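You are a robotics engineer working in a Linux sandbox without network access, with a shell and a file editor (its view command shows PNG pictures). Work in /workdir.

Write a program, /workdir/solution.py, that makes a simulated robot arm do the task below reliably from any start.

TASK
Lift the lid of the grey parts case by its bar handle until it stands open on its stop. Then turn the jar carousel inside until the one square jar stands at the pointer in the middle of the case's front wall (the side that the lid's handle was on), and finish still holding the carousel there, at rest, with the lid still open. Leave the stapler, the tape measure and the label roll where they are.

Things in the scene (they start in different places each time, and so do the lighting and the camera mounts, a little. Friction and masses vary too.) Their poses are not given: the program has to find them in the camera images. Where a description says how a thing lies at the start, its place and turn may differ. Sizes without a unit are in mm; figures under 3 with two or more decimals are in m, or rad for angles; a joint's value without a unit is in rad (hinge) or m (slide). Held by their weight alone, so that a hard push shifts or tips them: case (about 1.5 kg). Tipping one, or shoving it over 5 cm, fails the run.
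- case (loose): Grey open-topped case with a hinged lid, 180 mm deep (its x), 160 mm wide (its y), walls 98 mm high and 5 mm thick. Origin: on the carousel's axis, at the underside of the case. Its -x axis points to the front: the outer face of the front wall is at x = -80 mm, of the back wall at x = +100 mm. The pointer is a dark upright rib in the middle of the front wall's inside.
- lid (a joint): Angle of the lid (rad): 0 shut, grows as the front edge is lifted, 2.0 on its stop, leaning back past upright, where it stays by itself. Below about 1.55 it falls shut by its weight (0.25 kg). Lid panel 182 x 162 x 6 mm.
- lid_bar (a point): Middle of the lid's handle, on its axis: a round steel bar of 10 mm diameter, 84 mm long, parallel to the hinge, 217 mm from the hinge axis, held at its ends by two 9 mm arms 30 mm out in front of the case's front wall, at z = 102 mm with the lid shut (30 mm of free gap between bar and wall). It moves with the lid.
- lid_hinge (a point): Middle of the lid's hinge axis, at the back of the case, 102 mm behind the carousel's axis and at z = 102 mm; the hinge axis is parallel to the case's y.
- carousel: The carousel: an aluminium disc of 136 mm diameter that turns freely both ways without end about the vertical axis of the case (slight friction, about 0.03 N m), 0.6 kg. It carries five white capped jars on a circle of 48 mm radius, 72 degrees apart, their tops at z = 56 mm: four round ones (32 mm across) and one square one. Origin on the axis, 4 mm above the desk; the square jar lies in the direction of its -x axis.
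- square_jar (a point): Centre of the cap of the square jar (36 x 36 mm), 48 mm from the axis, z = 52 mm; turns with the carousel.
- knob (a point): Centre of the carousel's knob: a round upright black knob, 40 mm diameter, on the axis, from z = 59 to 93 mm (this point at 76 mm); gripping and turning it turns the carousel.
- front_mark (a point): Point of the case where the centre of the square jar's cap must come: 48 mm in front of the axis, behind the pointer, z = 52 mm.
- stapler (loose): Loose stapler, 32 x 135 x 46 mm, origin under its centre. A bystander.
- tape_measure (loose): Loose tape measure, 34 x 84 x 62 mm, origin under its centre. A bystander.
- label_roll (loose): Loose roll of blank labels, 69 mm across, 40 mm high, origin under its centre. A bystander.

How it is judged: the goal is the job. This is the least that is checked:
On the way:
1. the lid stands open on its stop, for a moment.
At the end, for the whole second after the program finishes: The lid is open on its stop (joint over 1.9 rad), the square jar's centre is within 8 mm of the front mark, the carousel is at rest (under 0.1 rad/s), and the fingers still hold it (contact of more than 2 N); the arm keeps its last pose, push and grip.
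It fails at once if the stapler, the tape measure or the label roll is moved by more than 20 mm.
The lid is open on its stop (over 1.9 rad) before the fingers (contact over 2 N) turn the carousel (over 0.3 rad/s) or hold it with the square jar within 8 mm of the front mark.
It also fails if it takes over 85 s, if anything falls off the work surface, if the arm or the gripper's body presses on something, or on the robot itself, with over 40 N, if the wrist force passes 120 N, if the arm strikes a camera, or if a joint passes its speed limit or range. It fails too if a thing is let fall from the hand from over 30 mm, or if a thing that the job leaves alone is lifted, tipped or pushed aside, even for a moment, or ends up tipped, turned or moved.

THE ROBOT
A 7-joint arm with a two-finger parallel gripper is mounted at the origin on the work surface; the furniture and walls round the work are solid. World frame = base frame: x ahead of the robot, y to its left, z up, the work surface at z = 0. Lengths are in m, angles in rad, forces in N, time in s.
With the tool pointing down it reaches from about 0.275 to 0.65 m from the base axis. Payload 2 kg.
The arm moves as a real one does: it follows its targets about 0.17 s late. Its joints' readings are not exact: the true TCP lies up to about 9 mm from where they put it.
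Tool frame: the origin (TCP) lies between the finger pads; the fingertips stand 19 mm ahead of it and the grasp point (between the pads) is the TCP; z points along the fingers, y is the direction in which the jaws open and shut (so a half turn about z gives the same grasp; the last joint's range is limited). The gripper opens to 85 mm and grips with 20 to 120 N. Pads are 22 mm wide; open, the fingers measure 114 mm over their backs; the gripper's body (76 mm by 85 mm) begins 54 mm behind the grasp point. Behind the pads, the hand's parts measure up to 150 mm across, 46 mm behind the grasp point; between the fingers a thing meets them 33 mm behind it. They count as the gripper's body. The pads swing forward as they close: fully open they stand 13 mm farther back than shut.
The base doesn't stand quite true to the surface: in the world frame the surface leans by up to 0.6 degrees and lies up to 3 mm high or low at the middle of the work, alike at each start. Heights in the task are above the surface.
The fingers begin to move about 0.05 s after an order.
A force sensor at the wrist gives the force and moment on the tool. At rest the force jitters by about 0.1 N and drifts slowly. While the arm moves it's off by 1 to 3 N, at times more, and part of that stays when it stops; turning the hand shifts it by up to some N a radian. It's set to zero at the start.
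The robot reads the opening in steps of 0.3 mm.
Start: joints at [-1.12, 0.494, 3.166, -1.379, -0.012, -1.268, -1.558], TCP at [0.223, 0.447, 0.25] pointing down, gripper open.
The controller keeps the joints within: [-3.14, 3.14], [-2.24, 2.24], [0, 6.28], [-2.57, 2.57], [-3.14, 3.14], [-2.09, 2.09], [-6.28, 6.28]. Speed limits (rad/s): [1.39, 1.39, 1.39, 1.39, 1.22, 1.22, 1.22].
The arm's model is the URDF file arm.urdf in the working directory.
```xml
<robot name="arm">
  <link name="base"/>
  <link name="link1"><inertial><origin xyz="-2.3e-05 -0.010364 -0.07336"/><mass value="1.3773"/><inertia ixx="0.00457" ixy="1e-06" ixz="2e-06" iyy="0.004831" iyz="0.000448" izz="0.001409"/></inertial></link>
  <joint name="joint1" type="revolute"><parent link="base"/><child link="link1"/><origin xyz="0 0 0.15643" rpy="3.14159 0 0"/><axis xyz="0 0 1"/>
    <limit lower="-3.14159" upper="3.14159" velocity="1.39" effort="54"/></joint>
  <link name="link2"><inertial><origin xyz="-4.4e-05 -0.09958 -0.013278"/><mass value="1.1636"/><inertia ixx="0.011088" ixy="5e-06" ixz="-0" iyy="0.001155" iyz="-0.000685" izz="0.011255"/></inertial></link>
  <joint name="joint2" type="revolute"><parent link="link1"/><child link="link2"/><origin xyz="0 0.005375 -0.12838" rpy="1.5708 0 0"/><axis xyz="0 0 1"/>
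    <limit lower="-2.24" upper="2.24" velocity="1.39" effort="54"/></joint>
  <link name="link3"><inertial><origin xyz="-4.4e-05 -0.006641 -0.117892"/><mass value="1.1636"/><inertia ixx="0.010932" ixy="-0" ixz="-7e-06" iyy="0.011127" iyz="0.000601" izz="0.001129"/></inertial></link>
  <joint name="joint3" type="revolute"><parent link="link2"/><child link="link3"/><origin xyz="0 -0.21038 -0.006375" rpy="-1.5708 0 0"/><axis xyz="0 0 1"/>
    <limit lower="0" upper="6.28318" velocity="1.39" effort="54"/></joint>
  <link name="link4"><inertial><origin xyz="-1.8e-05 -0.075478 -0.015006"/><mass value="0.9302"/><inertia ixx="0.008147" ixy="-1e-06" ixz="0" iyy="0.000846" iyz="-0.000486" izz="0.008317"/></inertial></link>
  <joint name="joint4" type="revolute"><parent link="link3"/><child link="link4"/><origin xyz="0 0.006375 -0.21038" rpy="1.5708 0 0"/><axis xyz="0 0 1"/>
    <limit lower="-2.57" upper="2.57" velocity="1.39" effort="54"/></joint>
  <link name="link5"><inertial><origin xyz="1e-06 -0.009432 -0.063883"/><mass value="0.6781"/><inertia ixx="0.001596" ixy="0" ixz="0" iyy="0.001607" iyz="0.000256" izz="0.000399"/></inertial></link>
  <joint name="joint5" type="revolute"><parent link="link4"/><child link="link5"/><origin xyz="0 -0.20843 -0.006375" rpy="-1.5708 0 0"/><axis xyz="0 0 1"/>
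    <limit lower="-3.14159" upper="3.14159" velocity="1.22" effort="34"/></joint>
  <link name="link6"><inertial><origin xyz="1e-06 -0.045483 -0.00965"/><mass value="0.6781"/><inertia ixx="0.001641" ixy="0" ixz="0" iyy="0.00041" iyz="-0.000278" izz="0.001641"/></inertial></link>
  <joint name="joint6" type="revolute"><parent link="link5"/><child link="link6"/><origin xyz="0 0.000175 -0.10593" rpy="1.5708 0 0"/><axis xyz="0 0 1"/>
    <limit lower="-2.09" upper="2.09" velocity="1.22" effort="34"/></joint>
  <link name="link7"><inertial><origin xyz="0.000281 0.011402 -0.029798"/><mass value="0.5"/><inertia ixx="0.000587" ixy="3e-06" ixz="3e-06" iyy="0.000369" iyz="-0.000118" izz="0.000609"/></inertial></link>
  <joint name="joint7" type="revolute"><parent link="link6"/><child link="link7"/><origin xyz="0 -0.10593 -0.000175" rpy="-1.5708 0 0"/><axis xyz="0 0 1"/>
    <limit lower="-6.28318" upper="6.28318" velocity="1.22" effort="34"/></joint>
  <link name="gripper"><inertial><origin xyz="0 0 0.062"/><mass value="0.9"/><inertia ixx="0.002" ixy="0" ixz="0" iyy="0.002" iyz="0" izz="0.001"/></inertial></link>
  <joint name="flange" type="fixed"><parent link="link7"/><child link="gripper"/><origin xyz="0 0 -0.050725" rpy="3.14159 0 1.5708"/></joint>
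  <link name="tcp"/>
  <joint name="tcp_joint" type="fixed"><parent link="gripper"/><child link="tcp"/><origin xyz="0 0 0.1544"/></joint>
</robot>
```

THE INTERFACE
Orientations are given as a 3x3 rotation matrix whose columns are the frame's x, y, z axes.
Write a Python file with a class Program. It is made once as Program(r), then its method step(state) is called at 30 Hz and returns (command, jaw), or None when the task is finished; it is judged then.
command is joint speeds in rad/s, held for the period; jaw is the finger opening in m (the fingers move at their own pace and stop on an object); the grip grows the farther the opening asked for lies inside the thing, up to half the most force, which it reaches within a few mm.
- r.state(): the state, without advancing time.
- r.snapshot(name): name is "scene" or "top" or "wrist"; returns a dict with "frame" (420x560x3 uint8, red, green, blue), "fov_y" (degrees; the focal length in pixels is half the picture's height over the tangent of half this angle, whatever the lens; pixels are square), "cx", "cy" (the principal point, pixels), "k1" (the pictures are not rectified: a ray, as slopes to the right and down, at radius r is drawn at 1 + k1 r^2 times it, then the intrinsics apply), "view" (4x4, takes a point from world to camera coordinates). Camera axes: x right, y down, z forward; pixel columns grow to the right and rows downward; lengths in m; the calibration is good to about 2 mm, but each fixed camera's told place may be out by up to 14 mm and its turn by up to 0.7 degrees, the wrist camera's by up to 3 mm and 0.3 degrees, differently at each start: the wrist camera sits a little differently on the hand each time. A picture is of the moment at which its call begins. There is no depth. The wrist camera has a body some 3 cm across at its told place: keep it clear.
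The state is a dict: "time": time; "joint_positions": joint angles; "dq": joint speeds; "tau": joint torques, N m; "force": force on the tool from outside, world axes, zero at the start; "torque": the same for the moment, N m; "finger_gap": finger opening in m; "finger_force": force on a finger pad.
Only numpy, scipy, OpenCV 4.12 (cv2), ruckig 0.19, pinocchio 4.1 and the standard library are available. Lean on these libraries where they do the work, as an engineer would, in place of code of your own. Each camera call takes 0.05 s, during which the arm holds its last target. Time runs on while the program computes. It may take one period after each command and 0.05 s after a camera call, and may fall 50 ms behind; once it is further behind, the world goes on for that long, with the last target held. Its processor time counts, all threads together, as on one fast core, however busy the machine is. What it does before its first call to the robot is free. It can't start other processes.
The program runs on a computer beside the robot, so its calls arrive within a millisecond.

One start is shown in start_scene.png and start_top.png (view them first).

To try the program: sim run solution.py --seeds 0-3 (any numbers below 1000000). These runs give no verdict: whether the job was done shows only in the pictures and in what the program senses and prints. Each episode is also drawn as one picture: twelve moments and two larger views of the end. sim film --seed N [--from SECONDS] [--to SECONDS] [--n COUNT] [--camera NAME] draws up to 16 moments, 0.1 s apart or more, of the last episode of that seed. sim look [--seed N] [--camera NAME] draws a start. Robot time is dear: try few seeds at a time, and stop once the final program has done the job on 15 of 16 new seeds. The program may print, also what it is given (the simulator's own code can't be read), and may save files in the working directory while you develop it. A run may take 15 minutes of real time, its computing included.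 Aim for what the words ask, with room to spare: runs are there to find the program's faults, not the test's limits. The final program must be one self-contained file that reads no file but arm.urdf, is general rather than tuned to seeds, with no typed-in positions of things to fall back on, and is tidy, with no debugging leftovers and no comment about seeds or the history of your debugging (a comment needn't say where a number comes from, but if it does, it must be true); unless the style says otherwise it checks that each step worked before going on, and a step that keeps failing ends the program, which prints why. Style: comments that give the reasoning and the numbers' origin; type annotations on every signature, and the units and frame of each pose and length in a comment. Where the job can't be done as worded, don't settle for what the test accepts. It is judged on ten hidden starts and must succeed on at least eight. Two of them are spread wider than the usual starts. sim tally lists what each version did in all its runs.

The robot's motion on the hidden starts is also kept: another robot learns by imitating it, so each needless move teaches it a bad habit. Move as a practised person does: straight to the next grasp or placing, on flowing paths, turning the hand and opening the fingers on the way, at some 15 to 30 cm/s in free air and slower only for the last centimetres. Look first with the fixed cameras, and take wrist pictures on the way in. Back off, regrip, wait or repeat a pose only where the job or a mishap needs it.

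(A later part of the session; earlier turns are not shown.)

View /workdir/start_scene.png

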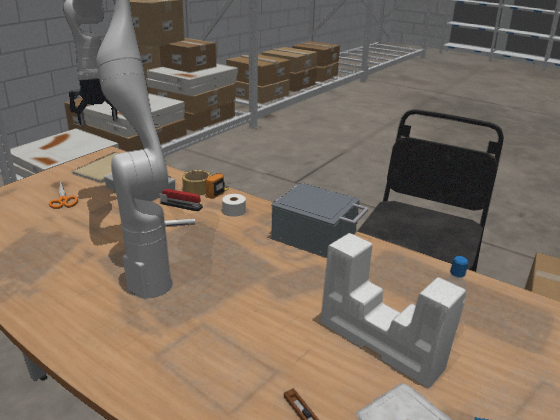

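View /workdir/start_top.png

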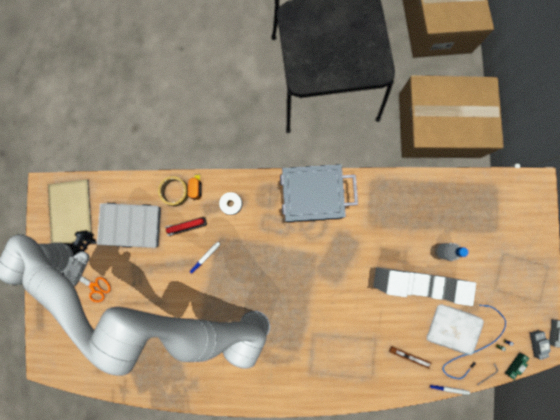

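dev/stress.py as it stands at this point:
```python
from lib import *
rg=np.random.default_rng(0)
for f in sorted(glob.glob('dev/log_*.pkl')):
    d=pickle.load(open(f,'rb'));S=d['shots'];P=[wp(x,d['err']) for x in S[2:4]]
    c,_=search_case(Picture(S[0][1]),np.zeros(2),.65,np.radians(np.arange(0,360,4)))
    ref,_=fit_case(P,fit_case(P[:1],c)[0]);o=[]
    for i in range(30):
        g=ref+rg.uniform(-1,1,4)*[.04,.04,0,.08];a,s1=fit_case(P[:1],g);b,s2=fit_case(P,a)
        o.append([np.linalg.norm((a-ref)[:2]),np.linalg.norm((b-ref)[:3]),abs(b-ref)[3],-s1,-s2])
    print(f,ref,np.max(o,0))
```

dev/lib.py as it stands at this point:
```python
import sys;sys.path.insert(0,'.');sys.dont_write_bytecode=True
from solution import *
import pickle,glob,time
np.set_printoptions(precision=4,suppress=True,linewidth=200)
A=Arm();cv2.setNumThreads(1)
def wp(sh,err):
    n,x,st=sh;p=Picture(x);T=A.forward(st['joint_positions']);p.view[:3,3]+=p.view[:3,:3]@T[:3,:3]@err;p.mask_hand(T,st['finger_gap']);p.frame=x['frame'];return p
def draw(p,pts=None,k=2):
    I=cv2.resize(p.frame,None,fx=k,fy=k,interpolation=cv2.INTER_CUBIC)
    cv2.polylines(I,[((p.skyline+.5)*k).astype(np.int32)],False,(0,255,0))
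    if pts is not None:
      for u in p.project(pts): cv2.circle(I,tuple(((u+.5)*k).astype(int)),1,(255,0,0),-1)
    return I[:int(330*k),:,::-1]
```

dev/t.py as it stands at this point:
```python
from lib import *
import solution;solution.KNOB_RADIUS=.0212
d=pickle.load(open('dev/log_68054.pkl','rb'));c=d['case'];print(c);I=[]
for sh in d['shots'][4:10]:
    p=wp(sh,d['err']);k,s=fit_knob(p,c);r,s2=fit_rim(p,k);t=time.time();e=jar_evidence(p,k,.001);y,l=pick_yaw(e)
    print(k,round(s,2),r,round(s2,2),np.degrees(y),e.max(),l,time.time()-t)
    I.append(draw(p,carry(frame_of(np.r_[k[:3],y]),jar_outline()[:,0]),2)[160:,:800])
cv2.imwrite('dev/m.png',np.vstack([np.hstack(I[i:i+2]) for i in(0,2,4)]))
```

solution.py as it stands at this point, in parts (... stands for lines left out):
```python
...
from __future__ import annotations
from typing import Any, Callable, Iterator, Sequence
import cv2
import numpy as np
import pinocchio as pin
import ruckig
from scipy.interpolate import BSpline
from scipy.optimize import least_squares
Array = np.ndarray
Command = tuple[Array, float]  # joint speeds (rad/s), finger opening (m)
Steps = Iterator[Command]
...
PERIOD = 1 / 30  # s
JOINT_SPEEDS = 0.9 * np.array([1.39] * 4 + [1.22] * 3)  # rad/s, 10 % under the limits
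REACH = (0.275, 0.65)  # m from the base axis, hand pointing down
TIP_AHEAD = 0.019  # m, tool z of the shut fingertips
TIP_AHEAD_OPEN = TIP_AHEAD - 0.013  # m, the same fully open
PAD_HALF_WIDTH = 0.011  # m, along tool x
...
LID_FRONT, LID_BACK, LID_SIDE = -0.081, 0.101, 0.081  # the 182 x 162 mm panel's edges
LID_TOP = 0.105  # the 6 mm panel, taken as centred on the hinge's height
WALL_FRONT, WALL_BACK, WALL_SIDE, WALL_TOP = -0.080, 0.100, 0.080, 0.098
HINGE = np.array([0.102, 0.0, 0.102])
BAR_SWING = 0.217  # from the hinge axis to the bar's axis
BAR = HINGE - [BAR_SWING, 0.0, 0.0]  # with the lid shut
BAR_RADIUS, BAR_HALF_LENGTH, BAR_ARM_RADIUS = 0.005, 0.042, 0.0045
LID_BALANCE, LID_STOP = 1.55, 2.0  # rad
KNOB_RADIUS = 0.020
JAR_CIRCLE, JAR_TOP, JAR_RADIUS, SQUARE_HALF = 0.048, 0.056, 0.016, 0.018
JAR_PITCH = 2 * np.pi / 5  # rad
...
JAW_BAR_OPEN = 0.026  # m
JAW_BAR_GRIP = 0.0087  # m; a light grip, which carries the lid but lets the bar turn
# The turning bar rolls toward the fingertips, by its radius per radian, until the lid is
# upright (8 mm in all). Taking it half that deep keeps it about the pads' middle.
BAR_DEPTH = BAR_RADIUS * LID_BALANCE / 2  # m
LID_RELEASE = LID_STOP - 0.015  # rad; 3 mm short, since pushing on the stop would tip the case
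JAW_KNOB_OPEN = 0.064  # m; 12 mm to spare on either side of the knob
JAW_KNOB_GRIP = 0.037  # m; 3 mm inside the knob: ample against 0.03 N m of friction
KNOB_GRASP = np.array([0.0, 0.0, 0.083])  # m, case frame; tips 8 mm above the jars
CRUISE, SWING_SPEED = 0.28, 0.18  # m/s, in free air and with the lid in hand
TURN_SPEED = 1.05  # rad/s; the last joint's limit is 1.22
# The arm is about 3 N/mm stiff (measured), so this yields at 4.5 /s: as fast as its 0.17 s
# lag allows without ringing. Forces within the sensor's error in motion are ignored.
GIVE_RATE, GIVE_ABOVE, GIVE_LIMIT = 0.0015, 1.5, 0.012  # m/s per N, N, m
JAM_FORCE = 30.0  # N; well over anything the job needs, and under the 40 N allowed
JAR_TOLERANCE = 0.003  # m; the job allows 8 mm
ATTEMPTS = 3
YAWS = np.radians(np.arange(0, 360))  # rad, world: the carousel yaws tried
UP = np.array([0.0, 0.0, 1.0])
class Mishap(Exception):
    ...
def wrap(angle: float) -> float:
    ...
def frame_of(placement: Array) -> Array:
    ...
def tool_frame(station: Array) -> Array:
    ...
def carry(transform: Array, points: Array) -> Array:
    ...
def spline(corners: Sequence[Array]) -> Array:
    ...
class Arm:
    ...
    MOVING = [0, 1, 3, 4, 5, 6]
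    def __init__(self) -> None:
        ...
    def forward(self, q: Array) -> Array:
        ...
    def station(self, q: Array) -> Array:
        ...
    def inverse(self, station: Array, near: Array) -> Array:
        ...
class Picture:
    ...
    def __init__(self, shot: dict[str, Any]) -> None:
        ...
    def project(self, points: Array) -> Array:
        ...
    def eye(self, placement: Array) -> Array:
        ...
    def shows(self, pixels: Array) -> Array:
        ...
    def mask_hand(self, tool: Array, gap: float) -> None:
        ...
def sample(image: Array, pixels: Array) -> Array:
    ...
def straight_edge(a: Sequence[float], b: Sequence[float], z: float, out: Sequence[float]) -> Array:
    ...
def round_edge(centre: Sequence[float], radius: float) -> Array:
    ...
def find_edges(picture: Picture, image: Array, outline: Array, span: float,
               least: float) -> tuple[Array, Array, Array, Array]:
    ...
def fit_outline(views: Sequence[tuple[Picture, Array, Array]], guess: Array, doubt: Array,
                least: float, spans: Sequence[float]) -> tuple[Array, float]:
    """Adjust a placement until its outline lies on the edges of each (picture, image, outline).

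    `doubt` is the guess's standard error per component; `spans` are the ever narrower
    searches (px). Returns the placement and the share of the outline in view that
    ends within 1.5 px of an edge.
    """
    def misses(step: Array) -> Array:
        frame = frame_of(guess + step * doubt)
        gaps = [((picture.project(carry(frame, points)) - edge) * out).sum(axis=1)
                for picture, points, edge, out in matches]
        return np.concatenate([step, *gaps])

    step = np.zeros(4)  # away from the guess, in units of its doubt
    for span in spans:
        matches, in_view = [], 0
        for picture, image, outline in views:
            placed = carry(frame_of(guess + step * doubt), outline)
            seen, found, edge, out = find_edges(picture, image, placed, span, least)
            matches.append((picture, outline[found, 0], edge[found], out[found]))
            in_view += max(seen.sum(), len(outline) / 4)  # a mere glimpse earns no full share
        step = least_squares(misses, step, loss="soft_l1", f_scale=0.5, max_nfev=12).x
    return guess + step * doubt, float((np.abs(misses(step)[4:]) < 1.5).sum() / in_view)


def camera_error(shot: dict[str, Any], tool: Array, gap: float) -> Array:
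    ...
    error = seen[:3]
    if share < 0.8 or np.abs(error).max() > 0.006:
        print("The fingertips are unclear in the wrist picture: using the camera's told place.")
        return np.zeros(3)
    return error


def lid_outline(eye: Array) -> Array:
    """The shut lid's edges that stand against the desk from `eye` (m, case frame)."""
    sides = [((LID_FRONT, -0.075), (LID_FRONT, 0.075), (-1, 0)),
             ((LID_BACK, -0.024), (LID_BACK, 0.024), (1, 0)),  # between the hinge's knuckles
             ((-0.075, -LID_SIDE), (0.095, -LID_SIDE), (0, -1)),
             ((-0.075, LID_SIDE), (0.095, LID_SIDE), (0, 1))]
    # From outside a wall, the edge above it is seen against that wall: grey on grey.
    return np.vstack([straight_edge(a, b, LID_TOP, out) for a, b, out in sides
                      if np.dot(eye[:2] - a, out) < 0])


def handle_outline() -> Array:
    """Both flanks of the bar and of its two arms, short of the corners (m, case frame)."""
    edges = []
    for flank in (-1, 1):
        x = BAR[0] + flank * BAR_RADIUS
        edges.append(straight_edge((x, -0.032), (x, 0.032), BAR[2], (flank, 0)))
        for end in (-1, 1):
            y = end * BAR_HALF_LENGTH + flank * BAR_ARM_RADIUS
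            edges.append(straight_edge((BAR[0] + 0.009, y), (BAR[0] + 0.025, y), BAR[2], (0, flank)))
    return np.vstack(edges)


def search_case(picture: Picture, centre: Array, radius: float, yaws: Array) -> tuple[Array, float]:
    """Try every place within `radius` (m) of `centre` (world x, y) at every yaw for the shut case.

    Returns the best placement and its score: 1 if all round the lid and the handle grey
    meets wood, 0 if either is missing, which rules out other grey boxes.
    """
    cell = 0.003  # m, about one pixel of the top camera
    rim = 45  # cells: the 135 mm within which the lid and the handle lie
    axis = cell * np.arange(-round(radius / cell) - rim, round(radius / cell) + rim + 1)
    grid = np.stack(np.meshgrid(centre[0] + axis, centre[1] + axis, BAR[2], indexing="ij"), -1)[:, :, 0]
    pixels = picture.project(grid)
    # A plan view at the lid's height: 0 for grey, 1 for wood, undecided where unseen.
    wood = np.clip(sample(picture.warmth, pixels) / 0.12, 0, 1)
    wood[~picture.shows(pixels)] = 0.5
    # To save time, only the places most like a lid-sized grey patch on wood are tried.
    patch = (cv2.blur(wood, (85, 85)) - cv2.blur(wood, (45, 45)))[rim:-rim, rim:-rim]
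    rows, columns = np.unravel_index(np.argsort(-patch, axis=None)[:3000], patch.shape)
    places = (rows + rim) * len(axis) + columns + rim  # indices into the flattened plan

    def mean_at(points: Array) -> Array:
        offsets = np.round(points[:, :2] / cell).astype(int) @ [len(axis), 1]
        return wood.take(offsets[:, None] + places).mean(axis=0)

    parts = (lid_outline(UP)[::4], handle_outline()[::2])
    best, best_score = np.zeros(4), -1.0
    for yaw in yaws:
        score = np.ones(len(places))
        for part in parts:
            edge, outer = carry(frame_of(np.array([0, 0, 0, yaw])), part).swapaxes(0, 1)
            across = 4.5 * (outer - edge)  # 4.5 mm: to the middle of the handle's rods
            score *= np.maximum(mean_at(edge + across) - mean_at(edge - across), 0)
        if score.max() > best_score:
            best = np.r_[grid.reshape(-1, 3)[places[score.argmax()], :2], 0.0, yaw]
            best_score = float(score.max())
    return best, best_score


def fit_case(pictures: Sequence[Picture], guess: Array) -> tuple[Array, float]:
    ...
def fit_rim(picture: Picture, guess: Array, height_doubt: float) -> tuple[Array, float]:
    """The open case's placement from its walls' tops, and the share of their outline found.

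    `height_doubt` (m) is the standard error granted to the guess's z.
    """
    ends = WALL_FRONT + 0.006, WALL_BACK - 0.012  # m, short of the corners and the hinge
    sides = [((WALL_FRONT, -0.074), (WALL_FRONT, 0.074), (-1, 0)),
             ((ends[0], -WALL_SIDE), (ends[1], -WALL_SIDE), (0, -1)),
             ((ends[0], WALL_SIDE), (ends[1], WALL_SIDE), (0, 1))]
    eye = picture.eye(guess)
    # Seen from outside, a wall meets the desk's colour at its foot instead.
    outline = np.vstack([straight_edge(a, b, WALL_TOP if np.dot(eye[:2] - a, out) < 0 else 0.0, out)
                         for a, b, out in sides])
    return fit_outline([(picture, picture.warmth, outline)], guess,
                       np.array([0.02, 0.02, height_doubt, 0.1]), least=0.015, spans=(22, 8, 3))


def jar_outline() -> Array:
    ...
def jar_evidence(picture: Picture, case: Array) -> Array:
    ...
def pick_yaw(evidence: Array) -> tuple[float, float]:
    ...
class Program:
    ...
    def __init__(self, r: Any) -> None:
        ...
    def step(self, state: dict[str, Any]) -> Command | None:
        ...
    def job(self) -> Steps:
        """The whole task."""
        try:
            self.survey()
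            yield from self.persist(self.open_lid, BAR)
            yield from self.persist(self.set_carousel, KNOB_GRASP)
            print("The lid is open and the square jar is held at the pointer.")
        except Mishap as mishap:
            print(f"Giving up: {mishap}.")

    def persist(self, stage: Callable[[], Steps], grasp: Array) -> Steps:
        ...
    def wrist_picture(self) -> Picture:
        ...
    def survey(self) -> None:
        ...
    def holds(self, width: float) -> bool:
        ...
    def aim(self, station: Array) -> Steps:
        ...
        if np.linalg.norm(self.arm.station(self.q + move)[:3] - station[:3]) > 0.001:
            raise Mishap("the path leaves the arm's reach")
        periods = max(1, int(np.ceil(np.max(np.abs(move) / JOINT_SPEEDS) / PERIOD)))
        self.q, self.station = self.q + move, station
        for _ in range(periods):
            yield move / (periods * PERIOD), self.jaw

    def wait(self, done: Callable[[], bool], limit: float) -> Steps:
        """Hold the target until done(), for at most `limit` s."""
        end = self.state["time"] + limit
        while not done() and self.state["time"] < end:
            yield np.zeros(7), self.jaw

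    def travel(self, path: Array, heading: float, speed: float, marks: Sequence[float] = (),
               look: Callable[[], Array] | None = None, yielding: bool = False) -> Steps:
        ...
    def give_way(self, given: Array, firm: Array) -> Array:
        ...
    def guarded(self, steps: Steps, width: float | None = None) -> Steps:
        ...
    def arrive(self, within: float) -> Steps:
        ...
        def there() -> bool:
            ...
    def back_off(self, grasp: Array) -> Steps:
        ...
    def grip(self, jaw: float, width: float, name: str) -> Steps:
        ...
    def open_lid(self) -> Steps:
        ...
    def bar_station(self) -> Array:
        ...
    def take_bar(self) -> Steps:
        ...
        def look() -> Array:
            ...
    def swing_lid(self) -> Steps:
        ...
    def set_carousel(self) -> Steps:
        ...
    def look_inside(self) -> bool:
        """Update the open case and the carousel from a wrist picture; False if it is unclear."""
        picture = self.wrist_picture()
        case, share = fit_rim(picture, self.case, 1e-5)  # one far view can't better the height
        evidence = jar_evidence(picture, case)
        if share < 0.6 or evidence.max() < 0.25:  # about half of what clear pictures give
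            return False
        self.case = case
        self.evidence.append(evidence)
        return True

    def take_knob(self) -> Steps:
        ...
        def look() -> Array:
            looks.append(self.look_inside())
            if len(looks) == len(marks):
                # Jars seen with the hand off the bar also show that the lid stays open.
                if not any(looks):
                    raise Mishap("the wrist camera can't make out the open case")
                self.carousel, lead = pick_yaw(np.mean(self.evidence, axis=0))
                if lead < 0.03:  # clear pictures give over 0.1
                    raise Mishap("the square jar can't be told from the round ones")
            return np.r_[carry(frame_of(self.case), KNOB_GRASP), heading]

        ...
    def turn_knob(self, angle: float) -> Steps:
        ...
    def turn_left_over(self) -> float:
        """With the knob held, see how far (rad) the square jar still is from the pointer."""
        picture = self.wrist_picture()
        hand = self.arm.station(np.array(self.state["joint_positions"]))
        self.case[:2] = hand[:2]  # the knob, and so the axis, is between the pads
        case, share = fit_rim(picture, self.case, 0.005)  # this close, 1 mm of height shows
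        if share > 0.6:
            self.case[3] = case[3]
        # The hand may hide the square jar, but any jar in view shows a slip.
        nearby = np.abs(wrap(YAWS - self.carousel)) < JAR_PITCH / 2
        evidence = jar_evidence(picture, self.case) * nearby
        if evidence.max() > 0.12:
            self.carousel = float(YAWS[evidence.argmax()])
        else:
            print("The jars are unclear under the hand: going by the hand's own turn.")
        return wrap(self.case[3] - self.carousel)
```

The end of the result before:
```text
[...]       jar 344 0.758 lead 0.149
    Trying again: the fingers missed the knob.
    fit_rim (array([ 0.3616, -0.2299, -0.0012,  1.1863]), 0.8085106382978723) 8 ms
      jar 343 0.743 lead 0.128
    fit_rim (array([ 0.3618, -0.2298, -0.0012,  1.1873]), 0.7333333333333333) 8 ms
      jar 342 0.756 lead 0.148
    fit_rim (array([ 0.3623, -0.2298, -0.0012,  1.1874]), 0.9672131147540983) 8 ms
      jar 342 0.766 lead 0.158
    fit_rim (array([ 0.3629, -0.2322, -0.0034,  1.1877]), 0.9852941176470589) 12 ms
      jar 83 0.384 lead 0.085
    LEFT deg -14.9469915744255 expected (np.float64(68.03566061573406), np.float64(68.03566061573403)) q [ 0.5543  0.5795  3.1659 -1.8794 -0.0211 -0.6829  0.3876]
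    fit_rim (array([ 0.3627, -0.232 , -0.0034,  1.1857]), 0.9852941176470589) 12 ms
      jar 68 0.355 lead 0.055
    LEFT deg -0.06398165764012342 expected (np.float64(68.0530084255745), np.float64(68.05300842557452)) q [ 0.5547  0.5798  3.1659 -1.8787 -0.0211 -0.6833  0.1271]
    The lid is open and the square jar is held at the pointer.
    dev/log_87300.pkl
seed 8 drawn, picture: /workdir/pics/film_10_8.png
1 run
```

```bash
cd /workdir; python - <<'E'
s=open('solution.py').read()
def R(a,b):
    global s
    assert s.count(a)==1,a
    s=s.replace(a,b)
R("0 for grey, 1 for wood, undecided where unseen.","0 for grey, 1 for wood.")
R("    wood[~picture.shows(pixels)] = 0.5\n","")
R("into the flattened plan\n","into the flattened plan\n    wood[~picture.shows(pixels)] = np.nan  # an unseen edge earns nothing\n")
R("def mean_at","def wood_at")
R("+ places).mean(axis=0)","+ places)")
R("            score *= np.maximum(mean_at(edge + across) - mean_at(edge - across), 0)","            contrast = np.nan_to_num(wood_at(edge + across) - wood_at(edge - across))\n            score *= np.maximum(contrast.mean(axis=0), 0)")
R("        if share < 0.6 or evidence.max() < 0.25:  # about half of what clear pictures give","        # Clear pictures give over 0.6 for both, even with the far wall lost against the floor.\n        if share < 0.45 or evidence.max() < 0.35:")
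R("# clear pictures give over 0.1\n","# clear pictures give about 0.14\n")
R("if evidence.max() > 0.12:","if evidence.max() > 0.15:  # two or three clear jars give about 0.35")
R('''            print("The lid is open and the square jar is held at the pointer.")''','''            miss = abs(wrap(self.case[3] - self.carousel)) * JAR_CIRCLE  # m
            print(f"The lid is open and the square jar is held {1000 * miss:.1f} mm from the mark.")''')
R("JAW_KNOB_GRIP = 0.037  # m; 3 mm inside the knob: ample against","JAW_KNOB_GRIP = 0.037  # m; 3 mm inside the knob: a firm grip against")
R("# The arm is about 3 N/mm stiff (measured), so this yields at 4.5 /s: as fast as its 0.17 s\n# lag allows without ringing. Forces within the sensor's error in motion are ignored.","# The arm is about 3 N/mm stiff (measured), so this rate sheds a force in about 0.2 s, a\n# little slower than the arm's 0.17 s lag. Forces like the sensor's own error are ignored.")
R('''    def wait(self''','''    def wait(self''')
open('solution.py','w').write(s)
E
python dev/stress.py; cat > dev/t.py <<'E'
from lib import *
sh=pickle.load(open('dev/log_68054.pkl','rb'))['shots']
for i in range(1,9):
    s=dict(sh[0][1]);s['frame']=cv2.imread(f'pics/look_{i}.png')[:,:,::-1];Y=np.radians(np.arange(0,360,4));t=time.time();print(search_case(Picture(s),np.zeros(2),.65,Y),time.time()-t,search_case(Picture(s),np.array([.2,.4]),.4,Y)[1],search_case(Picture(s),np.array([-.1,-.3]),.35,Y)[1])
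E
python dev/t.py; sed -n '/^class Program/,$p' solution.py; sim film --seed 8 --from 24 --n 1 --camera wrist
```

View /workdir/pics/film_9_7.png

```text
dev/log_06867.pkl [ 0.3804 -0.1766 -0.0014  1.0553] [ 0.0743  0.0847  0.0086 -0.2472 -0.1276]
dev/log_27368.pkl [ 0.418  -0.1613 -0.001   1.3529] [ 0.0032  0.0001  0.0002 -0.8571 -0.9421]
dev/log_31143.pkl [ 0.4009 -0.1981 -0.001   1.4978] [ 0.0017  0.0003  0.0017 -0.8142 -0.8882]
dev/log_33266.pkl [ 0.394  -0.2343 -0.0009  1.5229] [ 0.0012  0.0001  0.0003 -0.789  -0.8418]
dev/log_68054.pkl [ 0.3996 -0.1242 -0.0013  1.3814] [ 0.0011  0.0001  0.0001 -0.9286 -0.9735]
dev/log_87300.pkl [ 0.3617 -0.2322 -0.0013  1.184 ] [ 0.0024  0.      0.0001 -0.7925 -0.8933]
(array([ 0.393 , -0.216 ,  0.    ,  1.3265]), 0.5895924380846118) 0.10776996612548828 0.1086104623529982 0.10632492581591446
(array([ 0.408 , -0.153 ,  0.    ,  1.4661]), 0.4562208548788149) 0.09876441955566406 0.08360129330210953 0.07182462942171952
(array([ 0.408 , -0.192 ,  0.    ,  1.3963]), 0.6501986196364662) 0.10112476348876953 0.09173618728806332 0.0980488014044214
(array([ 0.399 , -0.141 ,  0.    ,  1.3963]), 0.796447106157423) 0.10226130485534668 0.096817323717179 0.10373053993461667
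(array([ 0.387 , -0.165 ,  0.    ,  1.3963]), 0.5694144022257674) 0.09588837623596191 0.10252587214596431 0.10446341591252217
(array([ 0.384 , -0.243 ,  0.    ,  1.5359]), 0.6688630967312008) 0.09419059753417969 0.10191260745217434 0.11112883191176959
(array([ 0.399 , -0.204 ,  0.    ,  1.4661]), 0.7187809107385057) 0.09935355186462402 0.10589388375890074 0.0875316283720391
(array([ 0.384 , -0.171 ,  0.    ,  1.0472]), 0.6214106055024438) 0.0973517894744873 0.10289174769754528 0.08828303993902686
class Program:
    """Runs the job as a generator that yields one command per period."""

    def __init__(self, r: Any) -> None:
        cv2.setNumThreads(1)  # all threads' time is charged, so more of them gain nothing
        self.arm = Arm()
        self.robot = r
        self.state = r.state()
        self.q = np.array(self.state["joint_positions"], float)  # rad, the joints' targets
        self.station = self.arm.station(self.q)  # the hand's target
        self.jaw = 0.085  # m, the opening asked for; fully open at the start
        self.camera_error = np.zeros(3)  # m, tool frame
        self.case = np.zeros(4)  # placement; set by survey()
        self.evidence: list[Array] = []  # jar_evidence() of each look since the carousel last moved
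        self.carousel = 0.0  # rad, its yaw in the world; set by take_knob()
        self.steps = self.job()

    def step(self, state: dict[str, Any]) -> Command | None:
        """The next command, or None when the job is over."""
        self.state = state
        return next(self.steps, None)

    def job(self) -> Steps:
        """The whole task."""
        try:
            self.survey()
            yield from self.persist(self.open_lid, BAR)
            yield from self.persist(self.set_carousel, KNOB_GRASP)
            miss = abs(wrap(self.case[3] - self.carousel)) * JAR_CIRCLE  # m
            print(f"The lid is open and the square jar is held {1000 * miss:.1f} mm from the mark.")
        except Mishap as mishap:
            print(f"Giving up: {mishap}.")

    def persist(self, stage: Callable[[], Steps], grasp: Array) -> Steps:
        """Run a stage; after a mishap, try anew from above its grasp point (m, case frame)."""
        for _ in range(ATTEMPTS - 1):
            try:
                return (yield from stage())
            except Mishap as mishap:
                print(f"Trying again: {mishap}.")
                yield from self.back_off(carry(frame_of(self.case), grasp))
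        yield from stage()

    # ---- Sensing ---------------------------------------------------------------------
    def wrist_picture(self) -> Picture:
        """A wrist picture, with the mount's error taken out and the hand masked."""
        state = self.robot.state()
        picture = Picture(self.robot.snapshot("wrist"))
        tool = self.arm.forward(np.array(state["joint_positions"]))
        picture.view[:3, 3] += picture.view[:3, :3] @ tool[:3, :3] @ self.camera_error
        picture.mask_hand(tool, state["finger_gap"])
        return picture

    def survey(self) -> None:
        """Before moving: find the case from above and calibrate the wrist camera."""
        top = Picture(self.robot.snapshot("top"))
        self.case, score = search_case(top, np.zeros(2), REACH[1], np.radians(np.arange(0, 360, 4)))
        if score < 0.2:  # in trial pictures the case scored over 0.4, other things under 0.16
            raise Mishap("the top camera shows no shut case")
        wrist = self.robot.snapshot("wrist")
        self.camera_error = camera_error(wrist, self.arm.forward(self.q), self.state["finger_gap"])

    def holds(self, width: float) -> bool:
        """Whether the pads press on something of this width (m), to within 3 mm."""
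        return abs(self.state["finger_gap"] - width) < 0.003 and self.state["finger_force"] > 4

    # ---- Moving ----------------------------------------------------------------------
    def aim(self, station: Array) -> Steps:
        """Move the target to a nearby station: in one period, or more if a joint needs them."""
        move = self.arm.inverse(station, self.q) - self.q
        if np.linalg.norm(self.arm.station(self.q + move)[:3] - station[:3]) > 0.001:
            raise Mishap("the path leaves the arm's reach")
        periods = max(1, int(np.ceil(np.max(np.abs(move) / JOINT_SPEEDS) / PERIOD)))
        self.q, self.station = self.q + move, station
        for _ in range(periods):
            yield move / (periods * PERIOD), self.jaw

    def wait(self, done: Callable[[], bool], limit: float) -> Steps:
        """Hold the target until done(), for at most `limit` s."""
        end = self.state["time"] + limit
        while not done() and self.state["time"] < end:
            yield np.zeros(7), self.jaw

    def travel(self, path: Array, heading: float, speed: float, marks: Sequence[float] = (),
               look: Callable[[], Array] | None = None, yielding: bool = False) -> Steps:
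        """Follow a path (n, 3; m, world) at `speed` (m/s), turning to `heading` on the way.

        At each mark (m still to go) look() gives a better end station, and the path is
        eased over to it without stopping. A yielding hand gives way across the path.
        """
        along = np.r_[0, np.cumsum(np.linalg.norm(np.diff(path, axis=0), axis=1))]
        length, first_heading, marks = along[-1], self.station[3], list(marks)
        # Five independent axes: the distance along the path, and a shift of the station.
        plan, now, planner = ruckig.InputParameter(5), ruckig.OutputParameter(5), ruckig.Ruckig(5, PERIOD)
        plan.synchronization = ruckig.Synchronization.No
        plan.current_position = [0.0] * 5
        plan.target_position = [length, 0.0, 0.0, 0.0, 0.0]
        plan.max_velocity = [speed, 0.1, 0.1, 0.1, 0.3]
        plan.max_acceleration = [0.6, 0.4, 0.4, 0.4, 1.5]
        # Braking gently leaves the last 2 cm to be done at under 10 cm/s.
        plan.min_acceleration = [-0.25, -0.4, -0.4, -0.4, -1.5]
        plan.max_jerk = [3.0, 4.0, 4.0, 4.0, 15.0]
        tangents = np.gradient(path, along, axis=0)
        result, given = ruckig.Result.Working, np.zeros(3)
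        while result == ruckig.Result.Working:
            if marks and length - plan.current_position[0] < marks[0]:
                marks.pop(0)
                plan.target_position = [length, *(look() - np.r_[path[-1], heading])]
            result = planner.update(plan, now)
            now.pass_to_input(plan)
            distance, *shift = now.new_position
            part = min(1.0, distance / (0.85 * length))  # the turn ends before the descent
            turned = first_heading + (heading - first_heading) * part ** 2 * (3 - 2 * part)
            if yielding:
                given = self.give_way(given, tangents[np.searchsorted(along[:-1], distance)])
            point = given + [np.interp(distance, along, c) for c in path.T]
            yield from self.aim(np.r_[point, turned] + shift)

    def give_way(self, given: Array, firm: Array) -> Array:
        """Advance the offset `given` (m, world) with the force felt across the unit vector `firm`.

        The case stands by its weight alone, and a stiff hand a few mm off would drag it.
        """
        force = self.state["force"] - firm * np.dot(self.state["force"], firm)
        excess = force * (1 - GIVE_ABOVE / max(np.linalg.norm(force), GIVE_ABOVE))
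        return np.clip(given + GIVE_RATE * PERIOD * excess, -GIVE_LIMIT, GIVE_LIMIT)

    def guarded(self, steps: Steps, width: float | None = None) -> Steps:
        """Pass a motion on until it jams or, given a width (m), the thing held is lost."""
        for command in steps:
            yield command
            if np.linalg.norm(self.state["force"]) > JAM_FORCE:
                raise Mishap("the hand met too much force")
            if width is not None and not self.holds(width):
                raise Mishap("the fingers lost their hold")

    def arrive(self, within: float) -> Steps:
        """Wait for the lagging hand to come `within` (m) of its target."""
        def there() -> bool:
            hand = self.arm.station(np.array(self.state["joint_positions"]))
            return np.linalg.norm(hand[:3] - self.station[:3]) < within

        yield from self.wait(there, 0.3)

    def back_off(self, grasp: Array) -> Steps:
        """Let go, and rise to where the wrist camera has a full view of `grasp` (m, world)."""
        self.jaw = max(self.jaw, self.state["finger_gap"] + 0.016)
        yield from self.wait(lambda: False, 0.3)  # the arm comes to rest and the fingers part
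        start, view = self.station[:3], grasp + 0.18 * UP
        clear = np.r_[start[:2], max(start[2] + 0.05, view[2])]
        path = spline([start, (start + clear) / 2, clear, np.r_[view[:2], clear[2] + 0.005], view])
        yield from self.travel(path, self.station[3], CRUISE)

    def grip(self, jaw: float, width: float, name: str) -> Steps:
        """Close to `jaw` on a thing `width` wide (m) as the lagging arm arrives."""
        yield from self.arrive(0.003)
        self.jaw = jaw
        yield from self.wait(lambda: self.holds(width), 1.5)
        if not self.holds(width):
            raise Mishap(f"the fingers missed the {name}")

    # ---- The lid ---------------------------------------------------------------------
    def open_lid(self) -> Steps:
        """Stage one: from anywhere above the desk to the lid on its stop, let go."""
        yield from self.take_bar()
        yield from self.swing_lid()

    def bar_station(self) -> Array:
        """The grasp on the shut lid's bar, with the wrist camera on the robot's side."""
        bar = carry(frame_of(self.case), BAR)
        outward = np.arctan2(bar[1], bar[0])
        # The tool's x lies along the bar, either way round; the camera is on its -x side.
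        return np.r_[bar - BAR_DEPTH * UP, outward + wrap(2 * (self.case[3] - np.pi / 2 - outward)) / 2]

    def take_bar(self) -> Steps:
        """Sweep over the case, measuring it on the way, and come down on the bar."""
        pictures: list[Picture] = []

        def look() -> Array:
            pictures.append(self.wrist_picture())
            case, share = fit_case(pictures, self.case)
            if share < 0.55:  # clear pictures give over 0.7
                raise Mishap("the wrist camera can't make out the shut case")
            shift, self.case = np.linalg.norm((case - self.case)[:2]), case
            if len(pictures) > 1 and shift > 0.015:  # m; more can't be made up before the bar
                raise Mishap("the two looks at the case disagree")
            return self.bar_station()

        start, goal = self.station[:3], self.bar_station()
        above = goal[:3] + 0.17 * UP
        # Bow the path outward where a straight line would pass close to the base.
        middle = (start + above) / 2
        middle[:2] *= max(1.0, (REACH[0] + 0.08) / np.linalg.norm(middle[:2]))
        self.jaw = JAW_BAR_OPEN
        path = spline([start, middle, above, goal[:3] + 0.09 * UP, goal[:3]])
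        # The first picture is from over the lid, the second from close over the handle.
        yield from self.guarded(self.travel(path, goal[3], CRUISE, (0.19, 0.09), look))
        yield from self.grip(JAW_BAR_GRIP, 2 * BAR_RADIUS, "bar")

    def swing_lid(self) -> Steps:
        """Carry the bar round the hinge to the stop and let go.

        Still holding the bar at the arc's end shows that the lid got there.
        """
        angles = np.linspace(0, LID_RELEASE, 200)
        arc = HINGE + BAR_SWING * np.column_stack([-np.cos(angles), 0 * angles, np.sin(angles)])
        arc[:, 2] += BAR_RADIUS * np.minimum(angles, LID_BALANCE) - BAR_DEPTH
        swing = self.travel(carry(frame_of(self.case), arc), self.station[3], SWING_SPEED, yielding=True)
        try:
            yield from self.guarded(swing, 2 * BAR_RADIUS)
        except Mishap:
            # Past its balance the lid goes on to the stop by itself; the next look checks that.
            hand = self.arm.station(np.array(self.state["joint_positions"]))
            if carry(np.linalg.inv(frame_of(self.case)), hand[:3])[0] < HINGE[0]:
                raise
            print("The lid was let go early, past upright.")
        yield from self.arrive(0.004)
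        self.jaw = JAW_KNOB_OPEN
        yield from self.wait(lambda: self.state["finger_gap"] > 0.013, 1.0)

    # ---- The carousel ----------------------------------------------------------------
    def set_carousel(self) -> Steps:
        """Stage two: from above the open case to holding the square jar at the pointer."""
        self.evidence = []
        yield from self.take_knob()
        # The jar and the pointer both lie on their frames' -x axes, so the yaws must agree.
        angle = wrap(self.case[3] - self.carousel)
        for _ in range(ATTEMPTS):
            yield from self.guarded(self.turn_knob(angle), 2 * KNOB_RADIUS)
            angle = self.turn_left_over()
            if abs(angle) * JAR_CIRCLE < JAR_TOLERANCE:
                return
        raise Mishap("the square jar won't come to the pointer")

    def look_inside(self) -> bool:
        """Update the open case and the carousel from a wrist picture; False if it is unclear."""
        picture = self.wrist_picture()
        case, share = fit_rim(picture, self.case, 1e-5)  # one far view can't better the height
        evidence = jar_evidence(picture, case)
        # Clear pictures give over 0.6 for both, even with the far wall lost against the floor.
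        if share < 0.45 or evidence.max() < 0.35:
            return False
        self.case = case
        self.evidence.append(evidence)
        return True

    def take_knob(self) -> Steps:
        """Rise off the bar, cross over while reading the jars, and come down on the knob."""
        heading = self.station[3]  # the knob is round, so the hand need not turn for it
        marks, looks = (0.15, 0.08), []

        def look() -> Array:
            looks.append(self.look_inside())
            if len(looks) == len(marks):
                # Jars seen with the hand off the bar also show that the lid stays open.
                if not any(looks):
                    raise Mishap("the wrist camera can't make out the open case")
                self.carousel, lead = pick_yaw(np.mean(self.evidence, axis=0))
                if lead < 0.03:  # clear pictures give about 0.14
                    raise Mishap("the square jar can't be told from the round ones")
            return np.r_[carry(frame_of(self.case), KNOB_GRASP), heading]

        self.look_inside()  # from the lid's side, where the hand's shadow lies elsewhere
        self.jaw = JAW_KNOB_OPEN
        start, knob = self.station[:3], carry(frame_of(self.case), KNOB_GRASP)
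        if np.linalg.norm(start[:2] - knob[:2]) > 0.05:
            # The fingertips reach 25 mm below the bar's top and must clear it first.
            lead_in = [start + 0.025 * UP, start + 0.05 * UP, np.r_[knob[:2], start[2] + 0.03]]
        else:
            lead_in = [knob + 0.14 * UP]  # a new attempt starts above the knob
        path = spline([start, *lead_in, knob + 0.11 * UP, knob])
        yield from self.guarded(self.travel(path, heading, CRUISE, marks, look))
        yield from self.grip(JAW_KNOB_GRIP, 2 * KNOB_RADIUS, "knob")

    def turn_knob(self, angle: float) -> Steps:
        """Turn the held knob by `angle` (rad, anticlockwise from above) and come to rest."""
        # Joint 7 turns against the heading; go the other way round if it would pass 6.28.
        if abs(self.q[6] - angle) > 6.0:
            angle -= np.copysign(2 * np.pi, angle)
        plan, turn = ruckig.InputParameter(1), ruckig.Trajectory(1)
        plan.current_position, plan.target_position = [0.0], [angle]
        plan.max_velocity, plan.max_acceleration, plan.max_jerk = [TURN_SPEED], [3.0], [20.0]
        ruckig.Ruckig(1).calculate(plan, turn)
        start, given = self.station, np.zeros(3)
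        for time in np.arange(PERIOD, turn.duration + PERIOD, PERIOD):
            given = self.give_way(given, UP)
            yield from self.aim(start + np.r_[given, turn.at_time(min(time, turn.duration))[0]])
        yield from self.wait(lambda: np.abs(self.state["dq"]).max() < 0.02, 1.0)
        self.carousel += angle

    def turn_left_over(self) -> float:
        """With the knob held, see how far (rad) the square jar still is from the pointer."""
        picture = self.wrist_picture()
        hand = self.arm.station(np.array(self.state["joint_positions"]))
        self.case[:2] = hand[:2]  # the knob, and so the axis, is between the pads
        case, share = fit_rim(picture, self.case, 0.005)  # this close, 1 mm of height shows
        if share > 0.6:
            self.case[3] = case[3]
        # The hand may hide the square jar, but any jar in view shows a slip.
        nearby = np.abs(wrap(YAWS - self.carousel)) < JAR_PITCH / 2
        evidence = jar_evidence(picture, self.case) * nearby
        if evidence.max() > 0.15:  # two or three clear jars give about 0.35
            self.carousel = float(YAWS[evidence.argmax()])
        else:
            print("The jars are unclear under the hand: going by the hand's own turn.")
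        return wrap(self.case[3] - self.carousel)
picture: /workdir/pics/part_0_8.png
```

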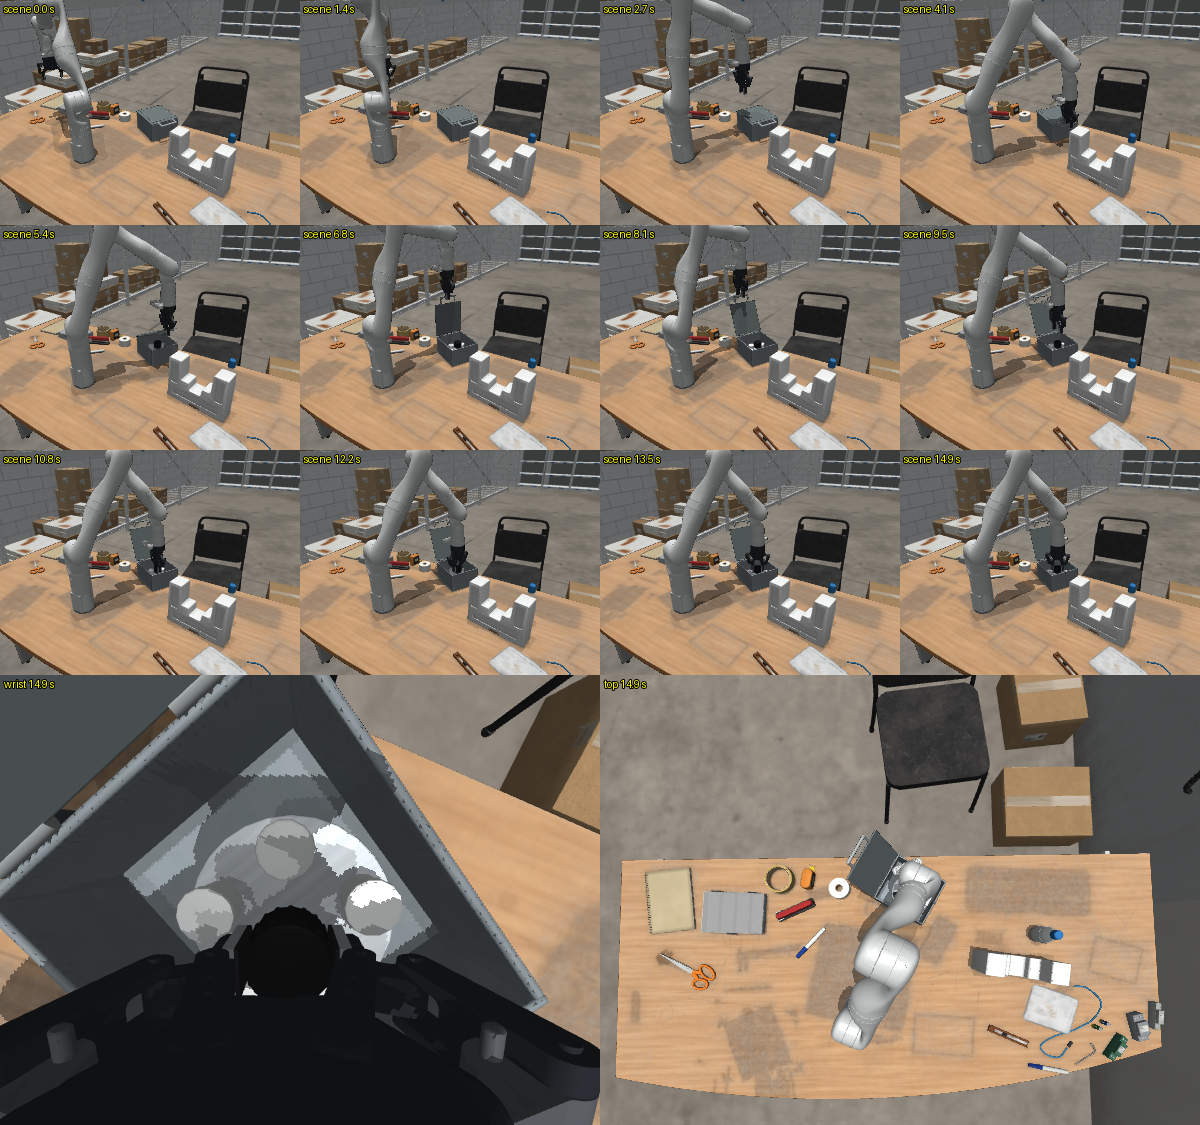

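```bash
cd /workdir; cat > dev/t.py <<'E'
from lib import *
d=pickle.load(open('dev/log_06867.pkl','rb'));p=wp(d['shots'][2],d['err']);ref=np.array([.3804,-.1766,0,1.0553]);rg=np.random.default_rng(0)
R=[search_case(p,g[:2],.05,g[3]+np.radians(np.arange(-6,7,2))) for g in ref+rg.uniform(-1,1,(30,4))*[.04,.04,0,.08]]
R.sort(key=lambda r:np.linalg.norm((r[0]-ref)[:2]))
for r in R[:2]+R[-4:]:print(r[0]-ref,r[1])
o=np.vstack([lid_outline(UP),handle_outline()])[:,0]
cv2.imwrite('dev/m.png',np.hstack([draw(p,carry(frame_of(c),o))[:,:850] for c in(R[0][0],R[-1][0])]))
# kinematics only
class Rb:
    def state(s): return dict(joint_positions=np.array([-1.12,.494,3.166,-1.379,-.012,-1.268,-1.558]),time=0,force=np.zeros(3),finger_gap=.085,finger_force=0,dq=np.zeros(7))
import solution,itertools
solution.fit_case=lambda p,g:(g,1)
class P(Program):
    def survey(s):pass
    def wrist_picture(s):pass
    def holds(s,w):return True
    def look_inside(s): s.evidence.append(np.eye(360)[int(np.degrees(s.case[3])+179)%360]);return True
    def turn_left_over(s):return 0
import io,contextlib
for x,y,a in itertools.product((.30,.47),(-.05,-.32),(35,125)):
    g=P(Rb());g.case=np.array([x,y,0,np.radians(a)]);st=Rb().state();Q=[];V=[];b=io.StringIO()
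    with contextlib.redirect_stdout(b):
      while (c:=g.step(st)) is not None:
        st=dict(st,joint_positions=st['joint_positions']+c[0]/30,time=st['time']+1/30,finger_gap=c[1]);Q.append(st['joint_positions']);V.append(c[0])
    print(x,y,a,round(st['time'],1),np.abs(Q).max(0).round(2),np.abs(V).max(0).round(2),b.getvalue()[:25])
E
python dev/t.py
```

View /workdir/dev/m.png

```text
[-0.0038  0.0033  0.      0.04  ] 0.10165624094827663
[-0.0047  0.0029  0.      0.0236] 0.11333230679854722
[-0.01    0.0027  0.     -0.0717] 0.10407761926380488
[-0.0098  0.0036  0.     -0.0755] 0.10092615595230647
[-0.0099  0.0033  0.     -0.0473] 0.10842121448801478
[-0.0097  0.0061  0.     -0.0358] 0.10585813382231368
0.3 -0.05 35 12.5 [1.12 0.49 3.17 2.46 0.02 1.47 5.46] [1.2  0.56 0.   0.9  0.03 0.96 1.05] The lid is open and the s
0.3 -0.05 125 12.8 [1.12 0.49 3.17 2.28 0.02 1.44 3.89] [1.09 0.44 0.   0.58 0.02 0.96 1.09] The lid is open and the s
0.3 -0.32 35 13.5 [1.12 0.59 3.17 1.99 0.02 1.53 4.81] [0.95 0.46 0.   0.67 0.02 0.83 1.05] The lid is open and the s
0.3 -0.32 125 13.6 [1.12 0.77 3.17 1.97 0.02 1.42 3.24] [0.85 0.66 0.   0.68 0.02 0.77 1.05] The lid is open and the s
0.47 -0.05 35 13.0 [1.12 0.88 3.17 1.98 0.02 1.86 5.53] [0.82 0.65 0.   1.23 0.02 0.87 1.05] The lid is open and the s
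0.47 -0.05 125 12.8 [1.12 0.77 3.17 1.73 0.02 1.44 3.96] [0.69 0.46 0.   0.52 0.01 0.75 1.05] The lid is open and the s
0.47 -0.32 35 7.6 [1.12 1.1  3.17 1.9  0.02 2.04 2.19] [0.84 0.55 0.   1.13 0.01 0.58 0.32] The lid was let go early,
0.47 -0.32 125 13.7 [1.12 1.08 3.17 1.82 0.02 1.55 3.47] [0.77 0.73 0.   1.15 0.01 0.67 1.05] The lid is open and the s
```

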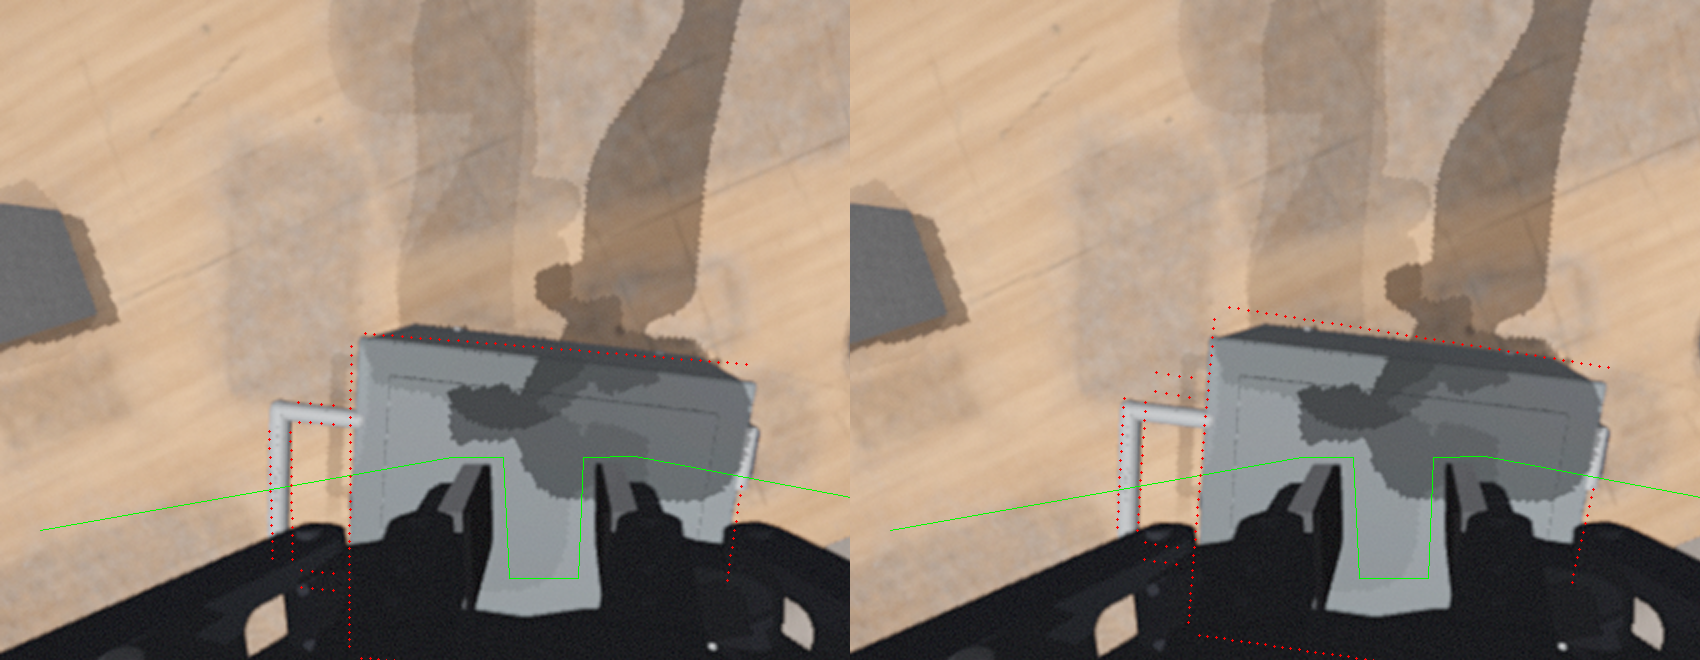

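```bash
cd /workdir; python - <<'E'
s=open('solution.py').read()
def R(a,b):
    global s
    assert s.count(a)==1,a
    s=s.replace(a,b)
def B(a,b,n):
    global s
    i=s.index(a);j=s.index(b,i) if b else len(s)
    s=s[:i]+n+s[j:]
R('def lid_outline(','''def wall_outline(sides: Sequence[tuple[Sequence[float], ...]], top: float, eye: Array) -> Array:
    """Where walls (a, b, out) of height `top` meet the desk's colour from `eye` (m, case frame).

    That is along a wall's top for an eye on its inner side, and along its foot otherwise.
    """
    return np.vstack([straight_edge(a, b, top if np.dot(eye[:2] - a, out) < 0 else 0.0, out)
                      for a, b, out in sides])


def lid_outline(''')
R("The shut lid's edges that stand","The shut case's edges that stand")
B("    # From outside a wall, the edge","\n\ndef handle_outline","    return wall_outline(sides, LID_TOP, eye)\n")
B("    eye = picture.eye(guess)\n    # Seen","    return fit_outline([(picture, picture.warmth","    outline = wall_outline(sides, WALL_TOP, picture.eye(guess))\n")
R("""    step = np.zeros(4)  # away""","""    step = np.zeros(4)  # away""")
R("""        # The first picture is from""","""        # The first picture is from""")
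R("start, goal = self.station[:3], self.bar_station()\n        above = goal[:3] + 0.17 * UP","start, goal = self.station[:3], self.bar_station()\n        above = goal[:3] + 0.17 * UP  # m, world; about the start's height, well over the clutter")
R("start, view = self.station[:3], grasp + 0.18 * UP","start, view = self.station[:3], grasp + 0.18 * UP  # m, world")
R("carry(frame_of(self.case), KNOB_GRASP)\n        if","carry(frame_of(self.case), KNOB_GRASP)  # m, world\n        if")
R("        arc = HINGE +","        # The TCP's path (m, case frame): the bar's circle, plus the bar's roll along the pads.\n        arc = HINGE +")
R("        try:\n            yield from self.guarded(swing, 2 * BAR_RADIUS)\n        except Mishap:","        try:\n            yield from self.guarded(swing, 2 * BAR_RADIUS)\n        except Mishap as mishap:")
R('print("The lid was let go early, past upright.")','print(f"Letting the lid go early, past upright: {mishap}.")')
R("# clear pictures give over 0.7\n","# clear pictures give about 0.8 or more\n")
open('solution.py','w').write(s)
E
python dev/stress.py
```

```text
dev/log_06867.pkl [ 0.381  -0.1762 -0.0011  1.053 ] [ 0.0011  0.      0.0001 -0.859  -0.7608]
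dev/log_27368.pkl [ 0.4184 -0.1607 -0.0009  1.3517] [ 0.0007  0.      0.0003 -0.9605 -0.915 ]
dev/log_31143.pkl [ 0.4009 -0.1977 -0.0011  1.4981] [ 0.0008  0.      0.0001 -0.8142 -0.7925]
dev/log_33266.pkl [ 0.394  -0.234  -0.001   1.5223] [ 0.0011  0.0001  0.0005 -0.789  -0.7149]
dev/log_68054.pkl [ 0.3999 -0.124  -0.0008  1.3785] [ 0.0005  0.      0.0002 -0.8889 -0.9276]
dev/log_87300.pkl [ 0.362  -0.2322 -0.0011  1.1807] [ 0.0007  0.      0.0002 -0.8229 -0.8054]
```

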